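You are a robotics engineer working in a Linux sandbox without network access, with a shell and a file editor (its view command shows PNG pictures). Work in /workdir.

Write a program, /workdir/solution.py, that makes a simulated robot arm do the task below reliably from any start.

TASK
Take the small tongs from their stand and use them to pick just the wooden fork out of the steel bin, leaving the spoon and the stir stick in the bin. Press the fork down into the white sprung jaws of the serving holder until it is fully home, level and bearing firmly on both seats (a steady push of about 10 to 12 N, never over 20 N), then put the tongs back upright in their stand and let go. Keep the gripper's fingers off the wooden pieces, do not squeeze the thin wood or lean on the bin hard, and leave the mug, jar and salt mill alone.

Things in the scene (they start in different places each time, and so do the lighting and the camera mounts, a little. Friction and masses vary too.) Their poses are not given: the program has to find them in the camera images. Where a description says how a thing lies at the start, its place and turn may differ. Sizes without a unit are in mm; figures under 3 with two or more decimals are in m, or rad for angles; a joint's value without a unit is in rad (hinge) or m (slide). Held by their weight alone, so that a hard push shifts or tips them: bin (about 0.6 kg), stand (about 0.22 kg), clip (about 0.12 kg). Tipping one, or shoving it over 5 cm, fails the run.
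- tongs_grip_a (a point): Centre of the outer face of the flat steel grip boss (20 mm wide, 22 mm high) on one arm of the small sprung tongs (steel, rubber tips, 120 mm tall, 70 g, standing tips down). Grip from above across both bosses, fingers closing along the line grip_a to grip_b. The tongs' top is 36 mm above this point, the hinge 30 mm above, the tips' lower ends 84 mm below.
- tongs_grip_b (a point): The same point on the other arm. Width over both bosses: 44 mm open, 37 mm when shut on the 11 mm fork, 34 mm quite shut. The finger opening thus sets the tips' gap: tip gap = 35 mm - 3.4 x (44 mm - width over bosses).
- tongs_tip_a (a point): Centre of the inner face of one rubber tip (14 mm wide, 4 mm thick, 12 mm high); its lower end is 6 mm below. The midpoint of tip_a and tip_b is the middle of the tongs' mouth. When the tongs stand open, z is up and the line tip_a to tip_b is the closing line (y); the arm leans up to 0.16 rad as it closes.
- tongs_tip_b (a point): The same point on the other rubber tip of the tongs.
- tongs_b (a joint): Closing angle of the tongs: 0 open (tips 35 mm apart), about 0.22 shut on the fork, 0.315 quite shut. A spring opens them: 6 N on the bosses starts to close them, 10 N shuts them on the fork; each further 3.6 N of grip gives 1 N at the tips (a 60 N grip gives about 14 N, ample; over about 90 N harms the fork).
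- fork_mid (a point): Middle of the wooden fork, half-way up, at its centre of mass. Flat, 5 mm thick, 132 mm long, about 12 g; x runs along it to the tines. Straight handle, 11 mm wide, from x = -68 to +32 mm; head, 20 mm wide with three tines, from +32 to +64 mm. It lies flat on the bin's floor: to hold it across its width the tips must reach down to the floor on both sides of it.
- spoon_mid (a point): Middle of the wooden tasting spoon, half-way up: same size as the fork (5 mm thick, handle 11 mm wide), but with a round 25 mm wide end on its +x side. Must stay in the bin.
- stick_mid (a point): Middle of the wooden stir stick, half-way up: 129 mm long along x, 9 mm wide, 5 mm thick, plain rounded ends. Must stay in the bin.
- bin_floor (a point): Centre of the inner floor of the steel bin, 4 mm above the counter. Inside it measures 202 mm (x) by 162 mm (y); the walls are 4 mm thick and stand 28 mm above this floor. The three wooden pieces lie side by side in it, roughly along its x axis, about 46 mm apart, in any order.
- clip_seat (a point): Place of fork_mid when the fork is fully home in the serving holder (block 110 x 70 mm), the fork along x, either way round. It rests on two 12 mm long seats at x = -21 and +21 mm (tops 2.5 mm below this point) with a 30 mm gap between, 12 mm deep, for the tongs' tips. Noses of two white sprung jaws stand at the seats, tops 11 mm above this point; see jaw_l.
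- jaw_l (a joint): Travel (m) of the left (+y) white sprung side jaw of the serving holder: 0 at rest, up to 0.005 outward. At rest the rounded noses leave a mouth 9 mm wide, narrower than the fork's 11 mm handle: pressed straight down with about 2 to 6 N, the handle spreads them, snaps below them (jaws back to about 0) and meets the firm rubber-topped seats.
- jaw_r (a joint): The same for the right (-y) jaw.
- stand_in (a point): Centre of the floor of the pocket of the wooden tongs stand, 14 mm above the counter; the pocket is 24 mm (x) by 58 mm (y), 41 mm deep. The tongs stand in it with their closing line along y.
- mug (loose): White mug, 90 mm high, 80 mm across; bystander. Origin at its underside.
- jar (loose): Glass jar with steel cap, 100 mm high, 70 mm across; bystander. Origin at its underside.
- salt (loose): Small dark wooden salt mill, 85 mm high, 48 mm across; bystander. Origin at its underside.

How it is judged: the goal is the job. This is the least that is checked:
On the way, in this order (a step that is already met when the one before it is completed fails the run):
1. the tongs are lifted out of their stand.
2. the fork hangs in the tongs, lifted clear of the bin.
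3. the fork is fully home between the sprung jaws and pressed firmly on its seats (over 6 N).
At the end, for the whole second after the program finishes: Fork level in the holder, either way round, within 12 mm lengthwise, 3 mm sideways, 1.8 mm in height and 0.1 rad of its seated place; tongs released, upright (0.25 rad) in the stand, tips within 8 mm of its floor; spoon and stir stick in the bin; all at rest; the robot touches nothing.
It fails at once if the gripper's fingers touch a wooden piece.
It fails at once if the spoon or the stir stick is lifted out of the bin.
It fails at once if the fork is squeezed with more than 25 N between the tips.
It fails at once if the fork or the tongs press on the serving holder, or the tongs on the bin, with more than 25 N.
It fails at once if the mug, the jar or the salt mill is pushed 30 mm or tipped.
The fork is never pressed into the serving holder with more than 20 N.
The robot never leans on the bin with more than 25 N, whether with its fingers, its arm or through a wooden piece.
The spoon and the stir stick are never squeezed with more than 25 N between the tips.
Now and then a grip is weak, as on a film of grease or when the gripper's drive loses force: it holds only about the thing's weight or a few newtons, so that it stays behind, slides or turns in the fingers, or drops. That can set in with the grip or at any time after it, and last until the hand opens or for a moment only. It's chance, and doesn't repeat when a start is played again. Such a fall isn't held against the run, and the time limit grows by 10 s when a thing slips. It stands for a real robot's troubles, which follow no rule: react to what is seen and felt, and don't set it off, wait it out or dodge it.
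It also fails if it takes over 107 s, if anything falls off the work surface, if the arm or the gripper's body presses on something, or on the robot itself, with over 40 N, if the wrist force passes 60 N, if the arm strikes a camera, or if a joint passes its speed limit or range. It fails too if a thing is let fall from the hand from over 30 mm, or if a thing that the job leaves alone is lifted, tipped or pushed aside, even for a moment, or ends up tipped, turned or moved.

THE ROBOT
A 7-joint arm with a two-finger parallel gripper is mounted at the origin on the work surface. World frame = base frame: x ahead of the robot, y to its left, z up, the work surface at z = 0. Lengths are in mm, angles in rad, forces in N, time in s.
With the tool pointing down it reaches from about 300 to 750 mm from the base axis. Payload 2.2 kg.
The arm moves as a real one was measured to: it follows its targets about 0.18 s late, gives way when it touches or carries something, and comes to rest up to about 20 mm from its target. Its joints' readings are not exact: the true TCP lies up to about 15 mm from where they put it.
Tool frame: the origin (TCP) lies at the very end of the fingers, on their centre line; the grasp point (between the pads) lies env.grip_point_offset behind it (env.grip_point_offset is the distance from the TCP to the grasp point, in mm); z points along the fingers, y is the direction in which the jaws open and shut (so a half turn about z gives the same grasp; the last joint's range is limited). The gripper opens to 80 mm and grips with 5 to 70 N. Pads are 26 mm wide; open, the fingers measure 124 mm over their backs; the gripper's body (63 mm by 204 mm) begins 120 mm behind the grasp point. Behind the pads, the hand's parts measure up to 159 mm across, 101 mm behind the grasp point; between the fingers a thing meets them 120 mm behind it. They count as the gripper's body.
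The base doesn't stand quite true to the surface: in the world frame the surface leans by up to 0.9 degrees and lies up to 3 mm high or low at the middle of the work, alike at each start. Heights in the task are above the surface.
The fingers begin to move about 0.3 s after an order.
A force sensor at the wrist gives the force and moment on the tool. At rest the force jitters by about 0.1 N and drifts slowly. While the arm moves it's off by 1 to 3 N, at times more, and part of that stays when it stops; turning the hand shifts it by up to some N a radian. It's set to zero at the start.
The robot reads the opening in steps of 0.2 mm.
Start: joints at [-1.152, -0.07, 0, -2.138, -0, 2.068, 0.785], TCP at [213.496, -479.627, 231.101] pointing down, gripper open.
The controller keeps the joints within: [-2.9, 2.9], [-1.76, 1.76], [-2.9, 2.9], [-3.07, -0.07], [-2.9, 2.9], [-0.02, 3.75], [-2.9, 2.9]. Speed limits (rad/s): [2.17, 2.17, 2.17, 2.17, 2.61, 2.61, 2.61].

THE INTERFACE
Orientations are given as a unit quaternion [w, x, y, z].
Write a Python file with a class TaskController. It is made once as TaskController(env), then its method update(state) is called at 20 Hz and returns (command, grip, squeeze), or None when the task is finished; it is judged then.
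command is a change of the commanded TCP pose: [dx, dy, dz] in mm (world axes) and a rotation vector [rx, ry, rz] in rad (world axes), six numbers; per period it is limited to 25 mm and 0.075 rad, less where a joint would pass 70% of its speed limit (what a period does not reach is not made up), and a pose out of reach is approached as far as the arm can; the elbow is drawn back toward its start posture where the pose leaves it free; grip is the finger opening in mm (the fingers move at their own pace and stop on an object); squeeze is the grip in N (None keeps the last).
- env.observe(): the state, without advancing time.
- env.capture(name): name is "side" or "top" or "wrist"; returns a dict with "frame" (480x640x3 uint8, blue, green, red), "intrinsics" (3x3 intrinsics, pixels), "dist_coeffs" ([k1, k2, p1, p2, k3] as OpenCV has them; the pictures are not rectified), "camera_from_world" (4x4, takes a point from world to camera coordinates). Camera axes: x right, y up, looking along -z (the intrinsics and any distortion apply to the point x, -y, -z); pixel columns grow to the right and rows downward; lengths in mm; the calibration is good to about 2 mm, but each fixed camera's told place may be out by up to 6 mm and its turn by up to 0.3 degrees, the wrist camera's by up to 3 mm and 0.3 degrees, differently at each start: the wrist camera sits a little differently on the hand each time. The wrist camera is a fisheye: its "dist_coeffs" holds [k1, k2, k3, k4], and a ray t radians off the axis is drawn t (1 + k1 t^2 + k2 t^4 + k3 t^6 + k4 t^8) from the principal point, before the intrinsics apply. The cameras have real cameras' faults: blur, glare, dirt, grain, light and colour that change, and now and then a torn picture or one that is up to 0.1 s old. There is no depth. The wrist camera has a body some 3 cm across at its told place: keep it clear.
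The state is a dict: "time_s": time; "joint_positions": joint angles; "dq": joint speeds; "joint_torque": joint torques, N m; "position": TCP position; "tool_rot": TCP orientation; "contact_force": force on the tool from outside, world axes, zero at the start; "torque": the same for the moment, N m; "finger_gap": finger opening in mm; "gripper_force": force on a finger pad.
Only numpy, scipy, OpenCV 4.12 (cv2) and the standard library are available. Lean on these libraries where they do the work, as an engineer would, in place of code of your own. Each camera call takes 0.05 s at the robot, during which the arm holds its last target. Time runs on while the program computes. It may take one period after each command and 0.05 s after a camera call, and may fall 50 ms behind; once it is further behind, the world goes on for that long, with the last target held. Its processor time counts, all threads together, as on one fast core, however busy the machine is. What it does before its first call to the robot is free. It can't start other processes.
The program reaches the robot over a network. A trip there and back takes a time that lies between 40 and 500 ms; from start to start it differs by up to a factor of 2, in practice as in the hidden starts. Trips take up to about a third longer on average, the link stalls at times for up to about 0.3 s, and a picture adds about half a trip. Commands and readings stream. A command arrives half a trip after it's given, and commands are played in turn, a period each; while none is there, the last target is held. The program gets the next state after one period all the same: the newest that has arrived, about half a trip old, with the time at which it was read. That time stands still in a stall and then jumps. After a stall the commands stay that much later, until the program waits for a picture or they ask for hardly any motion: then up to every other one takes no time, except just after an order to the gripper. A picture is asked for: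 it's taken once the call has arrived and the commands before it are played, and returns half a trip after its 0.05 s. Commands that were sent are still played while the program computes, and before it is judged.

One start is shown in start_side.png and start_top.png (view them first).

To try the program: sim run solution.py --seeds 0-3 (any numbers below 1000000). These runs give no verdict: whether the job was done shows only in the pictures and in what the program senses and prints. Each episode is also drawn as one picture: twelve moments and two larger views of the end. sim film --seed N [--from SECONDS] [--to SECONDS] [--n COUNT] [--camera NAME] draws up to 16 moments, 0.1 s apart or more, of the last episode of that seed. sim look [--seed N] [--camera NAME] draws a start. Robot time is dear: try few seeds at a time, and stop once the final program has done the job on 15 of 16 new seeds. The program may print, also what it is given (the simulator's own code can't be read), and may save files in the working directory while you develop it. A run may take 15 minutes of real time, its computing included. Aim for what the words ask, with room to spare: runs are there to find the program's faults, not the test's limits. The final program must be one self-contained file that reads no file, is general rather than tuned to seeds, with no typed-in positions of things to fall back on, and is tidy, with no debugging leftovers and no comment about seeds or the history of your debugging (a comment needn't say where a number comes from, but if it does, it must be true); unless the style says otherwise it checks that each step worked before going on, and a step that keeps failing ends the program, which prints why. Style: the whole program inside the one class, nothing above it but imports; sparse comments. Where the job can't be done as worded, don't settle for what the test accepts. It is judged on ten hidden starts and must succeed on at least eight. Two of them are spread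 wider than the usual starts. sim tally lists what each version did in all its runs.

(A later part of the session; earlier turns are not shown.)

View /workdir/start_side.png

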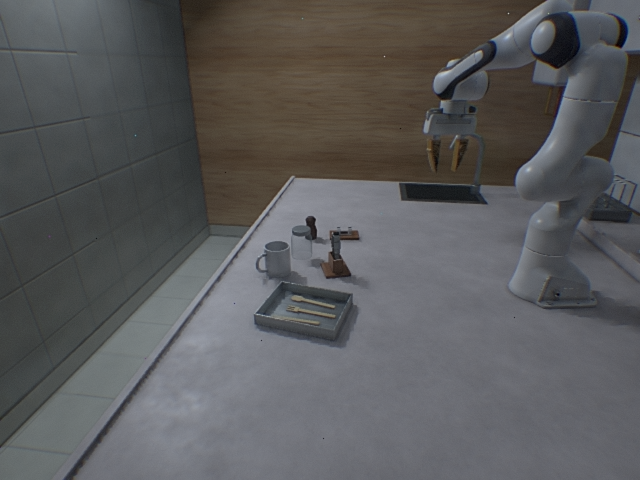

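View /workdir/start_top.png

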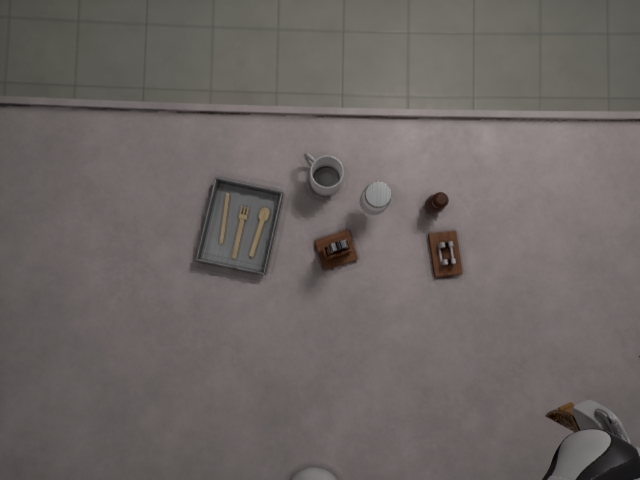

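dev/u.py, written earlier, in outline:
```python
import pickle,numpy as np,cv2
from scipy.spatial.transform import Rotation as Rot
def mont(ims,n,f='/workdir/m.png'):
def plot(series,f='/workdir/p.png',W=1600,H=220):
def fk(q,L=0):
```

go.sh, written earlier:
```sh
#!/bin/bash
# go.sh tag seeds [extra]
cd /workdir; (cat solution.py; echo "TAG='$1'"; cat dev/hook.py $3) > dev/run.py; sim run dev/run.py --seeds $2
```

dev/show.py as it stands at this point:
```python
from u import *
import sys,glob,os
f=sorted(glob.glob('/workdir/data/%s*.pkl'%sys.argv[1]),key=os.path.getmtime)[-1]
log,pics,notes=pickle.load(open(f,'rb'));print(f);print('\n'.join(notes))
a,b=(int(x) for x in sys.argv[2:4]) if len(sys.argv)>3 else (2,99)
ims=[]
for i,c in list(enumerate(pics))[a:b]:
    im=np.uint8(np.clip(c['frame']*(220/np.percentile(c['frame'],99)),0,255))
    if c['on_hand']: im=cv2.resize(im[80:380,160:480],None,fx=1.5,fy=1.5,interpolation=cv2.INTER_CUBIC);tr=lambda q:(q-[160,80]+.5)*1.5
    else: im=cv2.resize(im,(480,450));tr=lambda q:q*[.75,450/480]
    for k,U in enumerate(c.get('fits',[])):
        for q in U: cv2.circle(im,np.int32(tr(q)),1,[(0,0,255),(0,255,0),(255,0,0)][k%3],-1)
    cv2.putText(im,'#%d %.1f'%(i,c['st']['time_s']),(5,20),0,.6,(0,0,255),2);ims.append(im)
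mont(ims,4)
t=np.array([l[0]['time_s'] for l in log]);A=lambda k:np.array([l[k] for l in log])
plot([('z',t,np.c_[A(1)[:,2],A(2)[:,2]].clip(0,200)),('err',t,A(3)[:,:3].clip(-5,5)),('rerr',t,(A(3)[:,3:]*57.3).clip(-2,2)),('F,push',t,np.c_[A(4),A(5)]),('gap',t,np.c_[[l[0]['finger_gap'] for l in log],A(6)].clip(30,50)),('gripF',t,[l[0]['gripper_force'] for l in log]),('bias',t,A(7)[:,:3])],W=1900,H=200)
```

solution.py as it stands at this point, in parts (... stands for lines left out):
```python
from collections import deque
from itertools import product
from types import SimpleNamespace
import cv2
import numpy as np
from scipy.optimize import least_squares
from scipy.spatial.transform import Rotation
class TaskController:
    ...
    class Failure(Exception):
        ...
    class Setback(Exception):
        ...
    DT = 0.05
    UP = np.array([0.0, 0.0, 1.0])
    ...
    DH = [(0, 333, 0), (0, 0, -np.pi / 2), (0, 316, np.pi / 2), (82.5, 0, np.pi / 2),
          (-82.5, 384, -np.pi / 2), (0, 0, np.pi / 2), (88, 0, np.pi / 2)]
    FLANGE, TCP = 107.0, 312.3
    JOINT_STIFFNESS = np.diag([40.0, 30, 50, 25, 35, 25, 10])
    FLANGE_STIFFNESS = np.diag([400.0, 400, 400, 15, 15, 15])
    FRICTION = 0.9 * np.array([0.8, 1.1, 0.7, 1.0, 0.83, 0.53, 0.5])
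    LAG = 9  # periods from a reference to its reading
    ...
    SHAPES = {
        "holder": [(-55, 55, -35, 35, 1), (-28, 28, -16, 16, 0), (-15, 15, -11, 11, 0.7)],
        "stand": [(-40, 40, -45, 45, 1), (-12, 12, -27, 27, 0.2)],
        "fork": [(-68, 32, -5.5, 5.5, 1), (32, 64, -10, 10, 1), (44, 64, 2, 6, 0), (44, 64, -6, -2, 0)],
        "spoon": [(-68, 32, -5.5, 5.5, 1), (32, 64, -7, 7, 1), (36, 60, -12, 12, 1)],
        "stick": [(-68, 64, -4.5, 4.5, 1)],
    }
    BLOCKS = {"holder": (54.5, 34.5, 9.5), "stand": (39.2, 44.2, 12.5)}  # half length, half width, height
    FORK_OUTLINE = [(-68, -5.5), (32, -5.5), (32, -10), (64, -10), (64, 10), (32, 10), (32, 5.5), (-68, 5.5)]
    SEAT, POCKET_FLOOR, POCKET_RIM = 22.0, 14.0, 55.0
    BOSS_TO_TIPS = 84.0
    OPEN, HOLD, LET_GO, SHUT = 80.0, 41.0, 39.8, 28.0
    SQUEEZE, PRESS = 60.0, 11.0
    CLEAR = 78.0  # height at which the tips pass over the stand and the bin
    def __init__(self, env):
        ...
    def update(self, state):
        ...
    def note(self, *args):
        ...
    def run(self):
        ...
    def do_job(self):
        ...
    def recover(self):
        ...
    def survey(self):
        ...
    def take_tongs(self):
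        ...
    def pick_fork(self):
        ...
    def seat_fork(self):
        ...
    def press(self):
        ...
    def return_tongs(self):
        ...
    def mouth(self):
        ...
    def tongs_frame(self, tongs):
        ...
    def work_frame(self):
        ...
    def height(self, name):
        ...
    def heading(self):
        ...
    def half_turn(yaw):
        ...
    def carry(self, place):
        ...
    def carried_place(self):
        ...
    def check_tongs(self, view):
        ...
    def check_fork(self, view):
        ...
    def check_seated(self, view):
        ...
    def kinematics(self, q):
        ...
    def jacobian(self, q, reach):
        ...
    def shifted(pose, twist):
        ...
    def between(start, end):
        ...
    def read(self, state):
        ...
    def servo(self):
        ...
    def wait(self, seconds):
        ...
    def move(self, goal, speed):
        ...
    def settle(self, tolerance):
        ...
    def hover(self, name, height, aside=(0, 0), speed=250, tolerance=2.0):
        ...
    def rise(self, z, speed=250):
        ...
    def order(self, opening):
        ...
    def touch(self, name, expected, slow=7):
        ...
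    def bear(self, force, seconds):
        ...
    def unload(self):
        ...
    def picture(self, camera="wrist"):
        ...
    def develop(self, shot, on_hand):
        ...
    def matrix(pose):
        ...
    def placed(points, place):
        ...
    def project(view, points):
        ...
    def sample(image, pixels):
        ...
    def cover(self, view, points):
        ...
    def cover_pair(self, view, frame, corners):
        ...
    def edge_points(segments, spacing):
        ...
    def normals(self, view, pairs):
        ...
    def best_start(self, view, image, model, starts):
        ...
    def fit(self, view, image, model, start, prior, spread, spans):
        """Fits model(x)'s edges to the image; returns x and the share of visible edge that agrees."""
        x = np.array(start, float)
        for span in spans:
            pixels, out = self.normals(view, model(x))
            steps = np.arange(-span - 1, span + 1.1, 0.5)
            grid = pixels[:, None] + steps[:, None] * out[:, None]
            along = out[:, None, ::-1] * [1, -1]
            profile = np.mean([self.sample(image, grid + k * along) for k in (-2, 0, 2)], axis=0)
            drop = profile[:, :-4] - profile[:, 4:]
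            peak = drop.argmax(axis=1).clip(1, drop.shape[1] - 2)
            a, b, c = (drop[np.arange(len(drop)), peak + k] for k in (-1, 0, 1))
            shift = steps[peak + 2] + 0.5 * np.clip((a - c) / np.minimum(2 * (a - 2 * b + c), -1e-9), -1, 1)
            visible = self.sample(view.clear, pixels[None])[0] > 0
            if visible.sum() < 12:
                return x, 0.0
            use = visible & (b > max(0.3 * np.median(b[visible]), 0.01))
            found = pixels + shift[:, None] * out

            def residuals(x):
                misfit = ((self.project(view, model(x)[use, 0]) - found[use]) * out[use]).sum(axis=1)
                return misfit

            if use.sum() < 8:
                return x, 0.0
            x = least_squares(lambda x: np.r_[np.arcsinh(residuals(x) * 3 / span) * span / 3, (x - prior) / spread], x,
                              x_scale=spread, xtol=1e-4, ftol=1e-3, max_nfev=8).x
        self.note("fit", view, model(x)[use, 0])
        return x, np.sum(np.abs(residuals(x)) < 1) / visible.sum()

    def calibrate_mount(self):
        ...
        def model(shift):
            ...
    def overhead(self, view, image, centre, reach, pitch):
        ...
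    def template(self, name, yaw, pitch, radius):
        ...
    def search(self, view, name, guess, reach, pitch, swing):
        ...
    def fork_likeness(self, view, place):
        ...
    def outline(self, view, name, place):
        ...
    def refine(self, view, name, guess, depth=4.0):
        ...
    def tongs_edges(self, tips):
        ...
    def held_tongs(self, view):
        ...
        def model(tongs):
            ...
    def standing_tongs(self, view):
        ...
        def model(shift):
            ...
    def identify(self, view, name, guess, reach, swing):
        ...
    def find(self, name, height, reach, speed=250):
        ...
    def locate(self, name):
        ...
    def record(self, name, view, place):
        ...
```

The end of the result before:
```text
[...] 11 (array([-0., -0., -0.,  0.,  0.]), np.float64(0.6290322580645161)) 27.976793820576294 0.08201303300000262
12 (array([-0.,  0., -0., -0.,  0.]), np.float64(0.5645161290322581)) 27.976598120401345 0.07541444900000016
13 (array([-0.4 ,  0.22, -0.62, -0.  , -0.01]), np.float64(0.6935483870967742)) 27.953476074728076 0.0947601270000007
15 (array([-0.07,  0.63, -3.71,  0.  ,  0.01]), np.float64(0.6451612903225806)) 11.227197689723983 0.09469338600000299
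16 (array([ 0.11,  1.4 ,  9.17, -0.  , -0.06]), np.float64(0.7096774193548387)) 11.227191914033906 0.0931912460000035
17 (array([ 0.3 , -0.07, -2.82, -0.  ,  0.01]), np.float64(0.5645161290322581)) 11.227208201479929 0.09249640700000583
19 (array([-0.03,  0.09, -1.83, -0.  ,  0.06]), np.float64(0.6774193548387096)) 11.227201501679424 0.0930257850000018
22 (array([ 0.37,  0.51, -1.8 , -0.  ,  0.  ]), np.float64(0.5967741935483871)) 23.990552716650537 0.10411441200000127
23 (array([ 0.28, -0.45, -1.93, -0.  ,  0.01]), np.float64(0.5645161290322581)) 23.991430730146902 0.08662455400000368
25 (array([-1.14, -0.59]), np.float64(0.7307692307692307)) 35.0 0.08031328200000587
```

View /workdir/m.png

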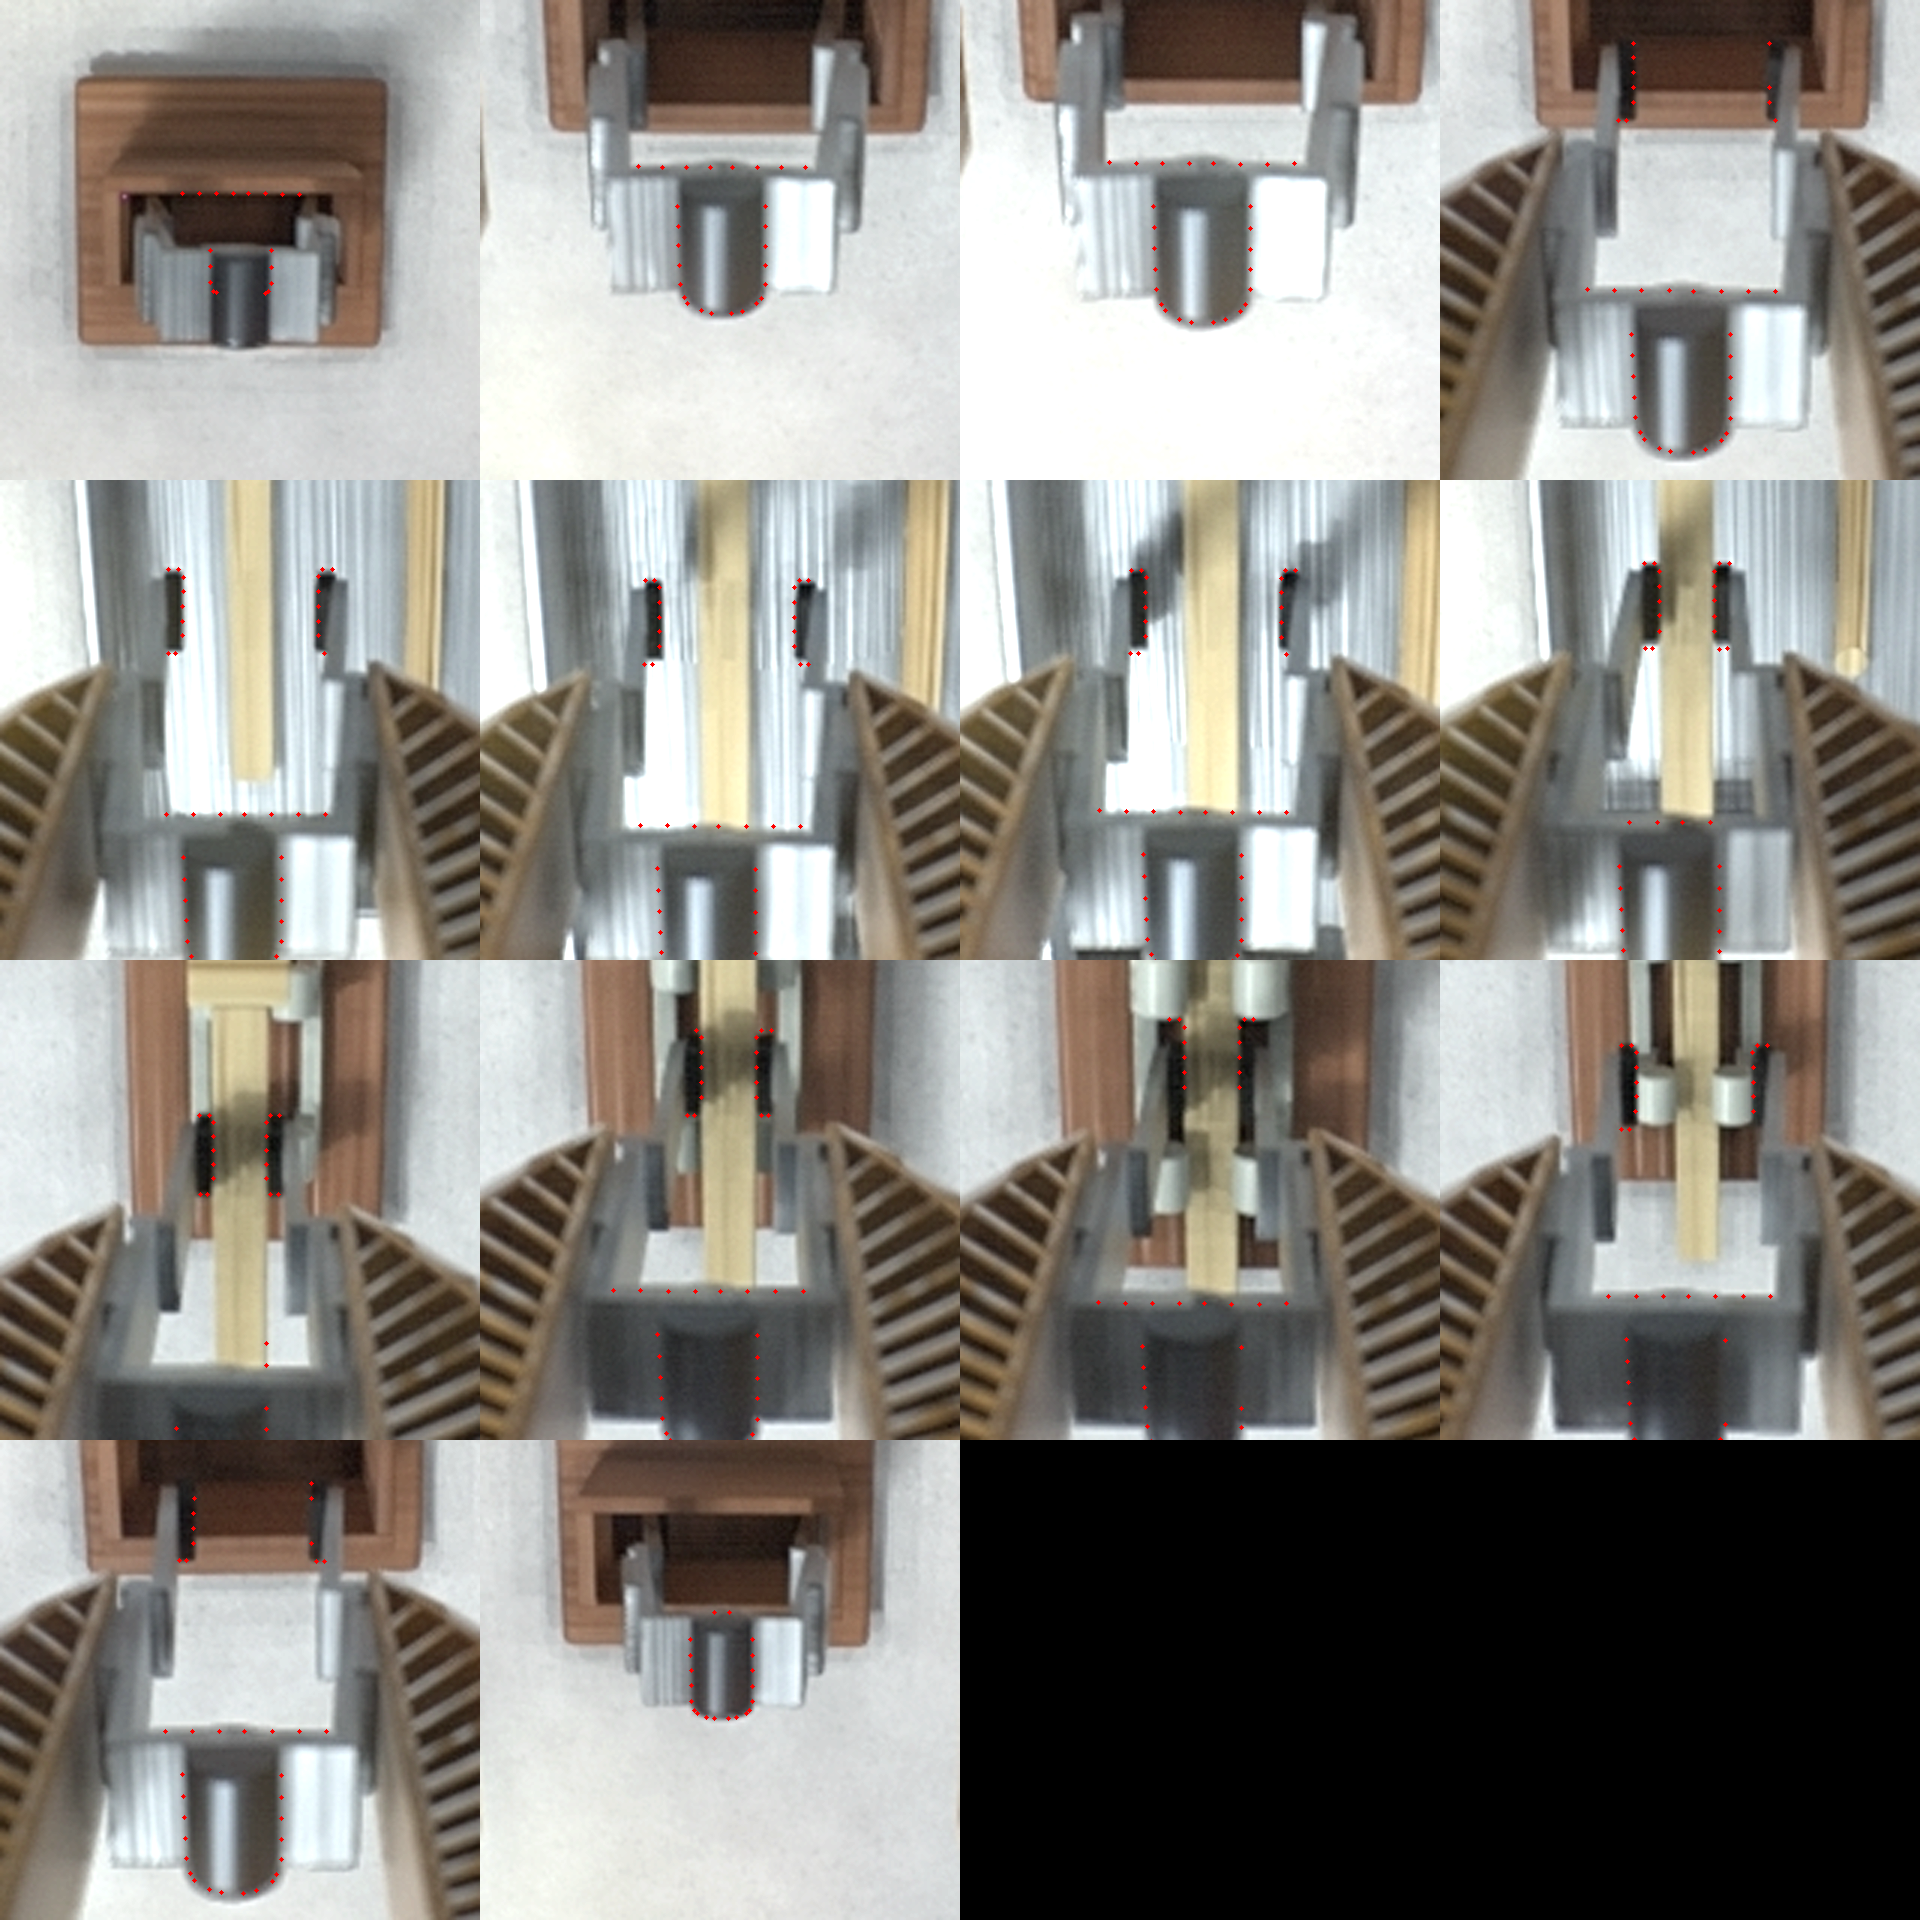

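```bash
cd /workdir; python3 - <<'E'
src=open('solution.py').read()
i=src.index("            def residuals(x):");j=src.index('        self.note("fit"')
src=src[:i]+'''            def misfit(x):
                return ((self.project(view, model(x)[use, 0]) - found[use]) * out[use]).sum(axis=1)

            def cost(change):
                trial = x + change * spread
                return np.r_[np.arcsinh(misfit(trial) * 3 / span) * span / 3, (trial - prior) / spread]

            if use.sum() < 8:
                return x, 0.0
            x = x + spread * least_squares(cost, np.zeros(len(x)), xtol=1e-3, ftol=1e-3, max_nfev=8).x
'''+src[j:]
src=src.replace("np.abs(residuals(x))","np.abs(misfit(x))")
open('solution.py','w').write(src)
E
cat > dev/notes.py <<'E'
from u import *
import sys,glob,re
for f in sorted(glob.glob('/workdir/data/%s*.pkl'%sys.argv[1])):
    log,pics,notes=pickle.load(open(f,'rb'));print('==',f,log[-1][0]['time_s'])
    for n in notes:
        if len(sys.argv)<3 or re.search(sys.argv[2],n):print(n)
E
dev/go.sh b 0,3,7,16,20,45; cd dev; python3 notes.py b_ 'mount|head|tongs|standing|floor|shut|carried|noses|seat|pocket|SETB|FAIL|Trace'
```

```text
seed 0: ran (48.02 s, 0.73 s of it while the program computed)
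  peaks (forces smoothed over 0.04 s; joint_speed as a share of its limit): {'wrist_N': 10.69, 'joint_speed': 0.48}
  printed:
    Done.
    data/b_176175.pkl
seed 3: ran (50.19 s, 0.7 s of it while the program computed)
  peaks (forces smoothed over 0.04 s; joint_speed as a share of its limit): {'wrist_N': 11.06, 'joint_speed': 0.21}
  printed:
    Done.
    data/b_214266.pkl
seed 7: ran (41.45 s, 0.67 s of it while the program computed)
  peaks (forces smoothed over 0.04 s; joint_speed as a share of its limit): {'wrist_N': 11.58, 'joint_speed': 0.24}
  printed:
    37.0 s: the fork does not pass the jaws
    Stopped: no recovery
    data/b_158166.pkl
seed 16: ran (49.16 s, 0.62 s of it while the program computed)
  peaks (forces smoothed over 0.04 s; joint_speed as a share of its limit): {'wrist_N': 10.8, 'joint_speed': 0.28}
  printed:
    Done.
    data/b_147056.pkl
seed 20: ran (40.29 s, 0.63 s of it while the program computed)
  peaks (forces smoothed over 0.04 s; joint_speed as a share of its limit): {'wrist_N': 11.99, 'joint_speed': 0.27}
  printed:
    36.0 s: the fork does not pass the jaws
    Stopped: no recovery
    data/b_196363.pkl
seed 45: ran (47.25 s, 0.6 s of it while the program computed)
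  peaks (forces smoothed over 0.04 s; joint_speed as a share of its limit): {'wrist_N': 10.55, 'joint_speed': 0.22}
  printed:
    Done.
    data/b_188313.pkl
seed 0 drawn, picture: /workdir/pics/film_10_0.png
seed 3 drawn, picture: /workdir/pics/film_10_3.png
seed 7 drawn, picture: /workdir/pics/film_10_7.png
seed 16 drawn, picture: /workdir/pics/film_10_16.png
seed 20 drawn, picture: /workdir/pics/film_10_20.png
seed 45 drawn, picture: /workdir/pics/film_10_45.png
6 run
== /workdir/data/b_147056.pkl 47.0583
  0.3 #0 mount [-1.69 -1.56 -0.11] 0.85
  6.4 #3 standing [-0.11  3.11] 0.62
 10.8 #4 tongs [ -0.27   0.36 -14.73] [ -0.18 -13.99] 0.44
 14.0 #5 head [587.3  295.73   2.32  -0.03] [0.94 0.81 0.55]
 14.0 #5 head [554.26 204.94  -8.41  -0.08] [0.74 0.92 0.56]
 14.0 #5 tongs [ 0.18  1.59 -0.75] [0.76 0.05] 0.71
 16.4 #6 tongs [ -0.35   0.25 -14.  ] [  0.16 -13.74] 0.44
 19.2 #6 floor -2.66
 20.5 #6 shut 34.23 60.00 11.23
 22.5 #7 tongs [-0.73  0.08 -4.17] [0.98 0.94] 0.69
 22.5 #7 carried [-2.38 -1.28 61.8 ] 0.06 0.98
 26.3 #8 tongs [ 0.27  0.2  -4.88] [ 1.  -0.6] 0.68
 26.3 #8 carried [-2.6  -1.22 61.76] -0.11 0.93
 28.3 #9 tongs [ 0.18  1.34 -4.65] [ 0.8  -0.27] 0.68
 28.3 #9 carried [-2.89  0.12 61.74] 0.08 0.96
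 31.4 #9 noses 24.22
 34.0 #9 seat 23.72
 37.7 #11 tongs [ 0.32  0.42 -2.71] [ 1.02 -0.2 ] 0.68
 37.7 #11 seated [-1.68  0.76 23.34] -0.00 0.84 0.88
 39.8 #12 tongs [ -0.66   0.43 -11.95] [ -0.45 -13.08] 0.31
 44.0 #12 pocket 12.48
 47.7 #13 standing [-0.44  7.19] 0.73
== /workdir/data/b_158166.pkl 39.7083
  0.2 #0 mount [-0.24 -1.46  0.13] 0.95
  6.0 #3 standing [-1.58  1.75] 0.69
 12.2 #4 tongs [ 0.42  0.19 -4.13] [0.73 0.23] 0.65
 14.5 #5 head [626.91  92.72   5.37   2.86] [0.93 0.8  0.54]
 14.5 #5 head [636.33 129.87   2.09   6.04] [0.74 0.95 0.59]
 14.5 #5 tongs [ 0.17 -0.95 -1.78] [0.24 9.6 ] 0.58
 16.7 #6 tongs [-0.05  0.18 -4.  ] [ 0.8  -0.11] 0.65
 19.6 #6 floor -4.66
 20.9 #6 shut 34.23 60.00 11.23
 22.8 #7 tongs [-0.49 -0.21 -5.97] [0.74 0.77] 0.61
 22.8 #7 carried [-2.16 -1.31 60.1 ] 180.01 0.95
 26.6 #8 tongs [-0.48 -0.83 -4.89] [0.57 1.48] 0.68
 26.6 #8 carried [-0.45 -1.76 60.08] 180.27 0.62
 28.4 #9 tongs [-0.64 -0.18 -5.71] [0.63 1.15] 0.65
 28.4 #9 carried [-2.15 -0.88 60.1 ] 180.63 0.57
 33.5 #9 noses 26.71
 37.0 #9 SETBACK the fork does not pass the jaws
 40.1 #11 FAIL no recovery
== /workdir/data/b_176175.pkl 46.1917
  0.2 #0 mount [-1.57  0.08 -0.28] 0.65
  6.5 #3 standing [-2.14  0.29] 0.77
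 10.8 #4 tongs [-0.54 -0.03  0.86] [-0.21  6.09] 0.47
 13.8 #5 head [519.47 275.35   2.77  -0.26] [0.89 0.83 0.49]
 13.8 #5 head [538.52 317.96   5.82  -0.43] [0.72 0.86 0.57]
 13.8 #5 tongs [-0.77 -0.45 -3.35] [ 0.01 -0.3 ] 0.66
 15.7 #6 tongs [-0.19  0.81  3.65] [-0.19 -2.72] 0.71
 18.0 #6 floor -0.30
 19.3 #6 shut 34.23 60.00 11.23
 21.2 #7 tongs [-0.16 -0.07  1.02] [-0.04 -1.43] 0.63
 21.2 #7 carried [-1.35 -0.07 64.58] -0.24 0.95
 24.9 #8 tongs [-0.56 -0.57 -3.56] [0.08 1.13] 0.66
 24.9 #8 carried [-1.47 -0.53 64.55] -0.37 0.63
 26.7 #9 tongs [-0.93  0.2  -3.3 ] [0.03 1.11] 0.58
 26.7 #9 carried [-1.82  0.17 64.46] -0.54 0.55
 30.7 #9 noses 25.20
 34.4 #9 seat 24.82
 37.8 #11 tongs [-0.69 -0.11 -4.19] [-0.18  1.55] 0.63
 37.8 #11 seated [-0.77  0.41 29.69] -0.00 0.63 0.90
 40.2 #12 tongs [-0.27  0.06 -4.09] [0.11 0.82] 0.50
 43.6 #12 pocket 15.88
 46.6 #13 standing [-1.4  -3.47] 0.73
== /workdir/data/b_188313.pkl 45.5
  0.2 #0 mount [-1.18 -0.62 -0.19] 0.59
  6.3 #3 standing [-1.15  1.54] 0.58
 11.9 #4 tongs [-0.31 -0.38 -1.17] [0.06 0.51] 0.65
 14.7 #5 head [548.9  216.22  -0.64   0.18] [0.94 0.82 0.56]
 14.7 #5 head [573.83 121.63  -8.48   3.23] [0.72 0.91 0.53]
 14.7 #5 tongs [-0.32  0.93  0.09] [0.15 0.17] 0.81
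 16.9 #6 tongs [-0.42  0.21  0.11] [0.06 0.14] 0.89
 18.7 #6 floor 2.05
 20.0 #6 shut 34.23 60.00 11.23
 21.9 #7 tongs [-0.56 -0.3  -2.77] [0.13 0.88] 0.69
 21.9 #7 carried [-2.28 -0.59 66.76] 0.10 0.98
 25.8 #8 tongs [-0.6   0.65 -3.86] [0.04 0.53] 0.73
 25.8 #8 carried [-3.41  0.48 66.71] 0.06 0.94
 27.6 #9 tongs [-0.52  0.19 -3.02] [0.06 1.05] 0.69
 27.6 #9 carried [-2.88 -0.03 66.68] 0.11 0.95
 31.0 #9 noses 21.63
 33.7 #9 seat 21.10
 37.0 #11 tongs [-0.63 -0.14 -0.65] [0.1  1.16] 0.71
 37.0 #11 seated [-1.31  0.41 22.34] 0.00 0.88 0.83
 39.2 #12 tongs [ 0.14 -2.17  4.54] [-0.01  5.91] 0.56
 43.0 #12 pocket 14.88
 45.8 #13 standing [-2.14  3.72] 0.69
== /workdir/data/b_196363.pkl 38.6083
  0.2 #0 mount [-0.28 -0.75  0.  ] 0.86
  6.4 #3 standing [-0.66  2.03] 0.85
 11.2 #4 tongs [ -0.77   0.31 -13.43] [ -0.2  -13.75] 0.35
 13.9 #5 head [595.53 240.89   4.44   0.1 ] [0.92 0.83 0.57]
 13.9 #5 head [575.5  192.43  -0.54  -0.08] [0.71 0.93 0.55]
 13.9 #5 head [499.22 198.06  -1.1    3.07] [-0.21 -0.28 -0.22]
 13.9 #5 tongs [ 0.04  1.05 -2.06] [ 0.83 -0.19] 0.73
 15.9 #6 tongs [-0.38  0.39 -2.13] [ 0.62 -0.13] 0.52
 18.1 #6 floor -2.10
 19.4 #6 shut 34.23 60.00 11.23
 21.3 #7 tongs [ 0.01  0.22 -4.36] [0.89 0.05] 0.58
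 21.3 #7 carried [-1.32 -1.06 62.67] -0.02 0.96
 25.1 #8 tongs [ 0.07 -0.17 -4.83] [-1.1  -3.25] 0.32
 25.1 #8 carried [-0.37 -3.   62.64] 0.26 0.79
 27.5 #9 tongs [ 0.27 -0.03 -4.19] [ 0.99 -0.3 ] 0.65
 27.5 #9 carried [-1.2  -1.67 62.58] 0.18 0.66
 32.1 #9 noses 26.60
 36.0 #9 SETBACK the fork does not pass the jaws
 38.9 #11 FAIL no recovery
== /workdir/data/b_214266.pkl 48.2583
  0.3 #0 mount [ 0.16 -0.57 -0.05] 0.89
  7.0 #3 standing [-0.67  0.82] 0.65
 11.3 #4 tongs [ 0.35 -0.15 -4.49] [-0.43  0.26] 0.60
 13.3 #5 head [628.12  37.14   2.93  -0.06] [0.92 0.82 0.54]
 13.3 #5 head [633.14  82.18  -1.32   0.03] [0.72 0.94 0.56]
 13.3 #5 tongs [ 0.53 -0.61 20.24] [ 0.8  -6.34] 0.40
 15.6 #6 tongs [-0.03  0.23 -5.37] [-0.09 -0.34] 0.66
 18.8 #6 floor -4.05
 20.1 #6 shut 34.23 60.00 11.23
 22.1 #7 tongs [ 0.45 -0.35 -6.09] [-0.43 -0.15] 0.56
 22.1 #7 carried [-1.55  0.15 60.59] 0.49 0.98
 25.3 #8 tongs [ 0.09  0.4  -0.26] [-0.51 14.58] 0.53
 25.3 #8 carried [-2.57  1.43 60.53] 0.50 0.85
 28.7 #9 tongs [-0.03 -0.45 -5.32] [-0.1   0.97] 0.65
 28.7 #9 carried [-1.33 -0.28 60.52] 0.59 0.85
 32.6 #9 noses 24.05
 35.2 #9 seat 23.46
 38.9 #11 tongs [ 0.35 -0.04 -4.83] [-0.41 -0.01] 0.65
 38.9 #11 seated [-2.7   0.06 22.07] -0.00 0.88 0.90
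 41.3 #12 tongs [ 0.58 -0.5  -4.6 ] [-0.53  0.43] 0.53
 45.6 #12 pocket 12.54
 48.7 #13 standing [ 0.44 -2.44] 0.69
```

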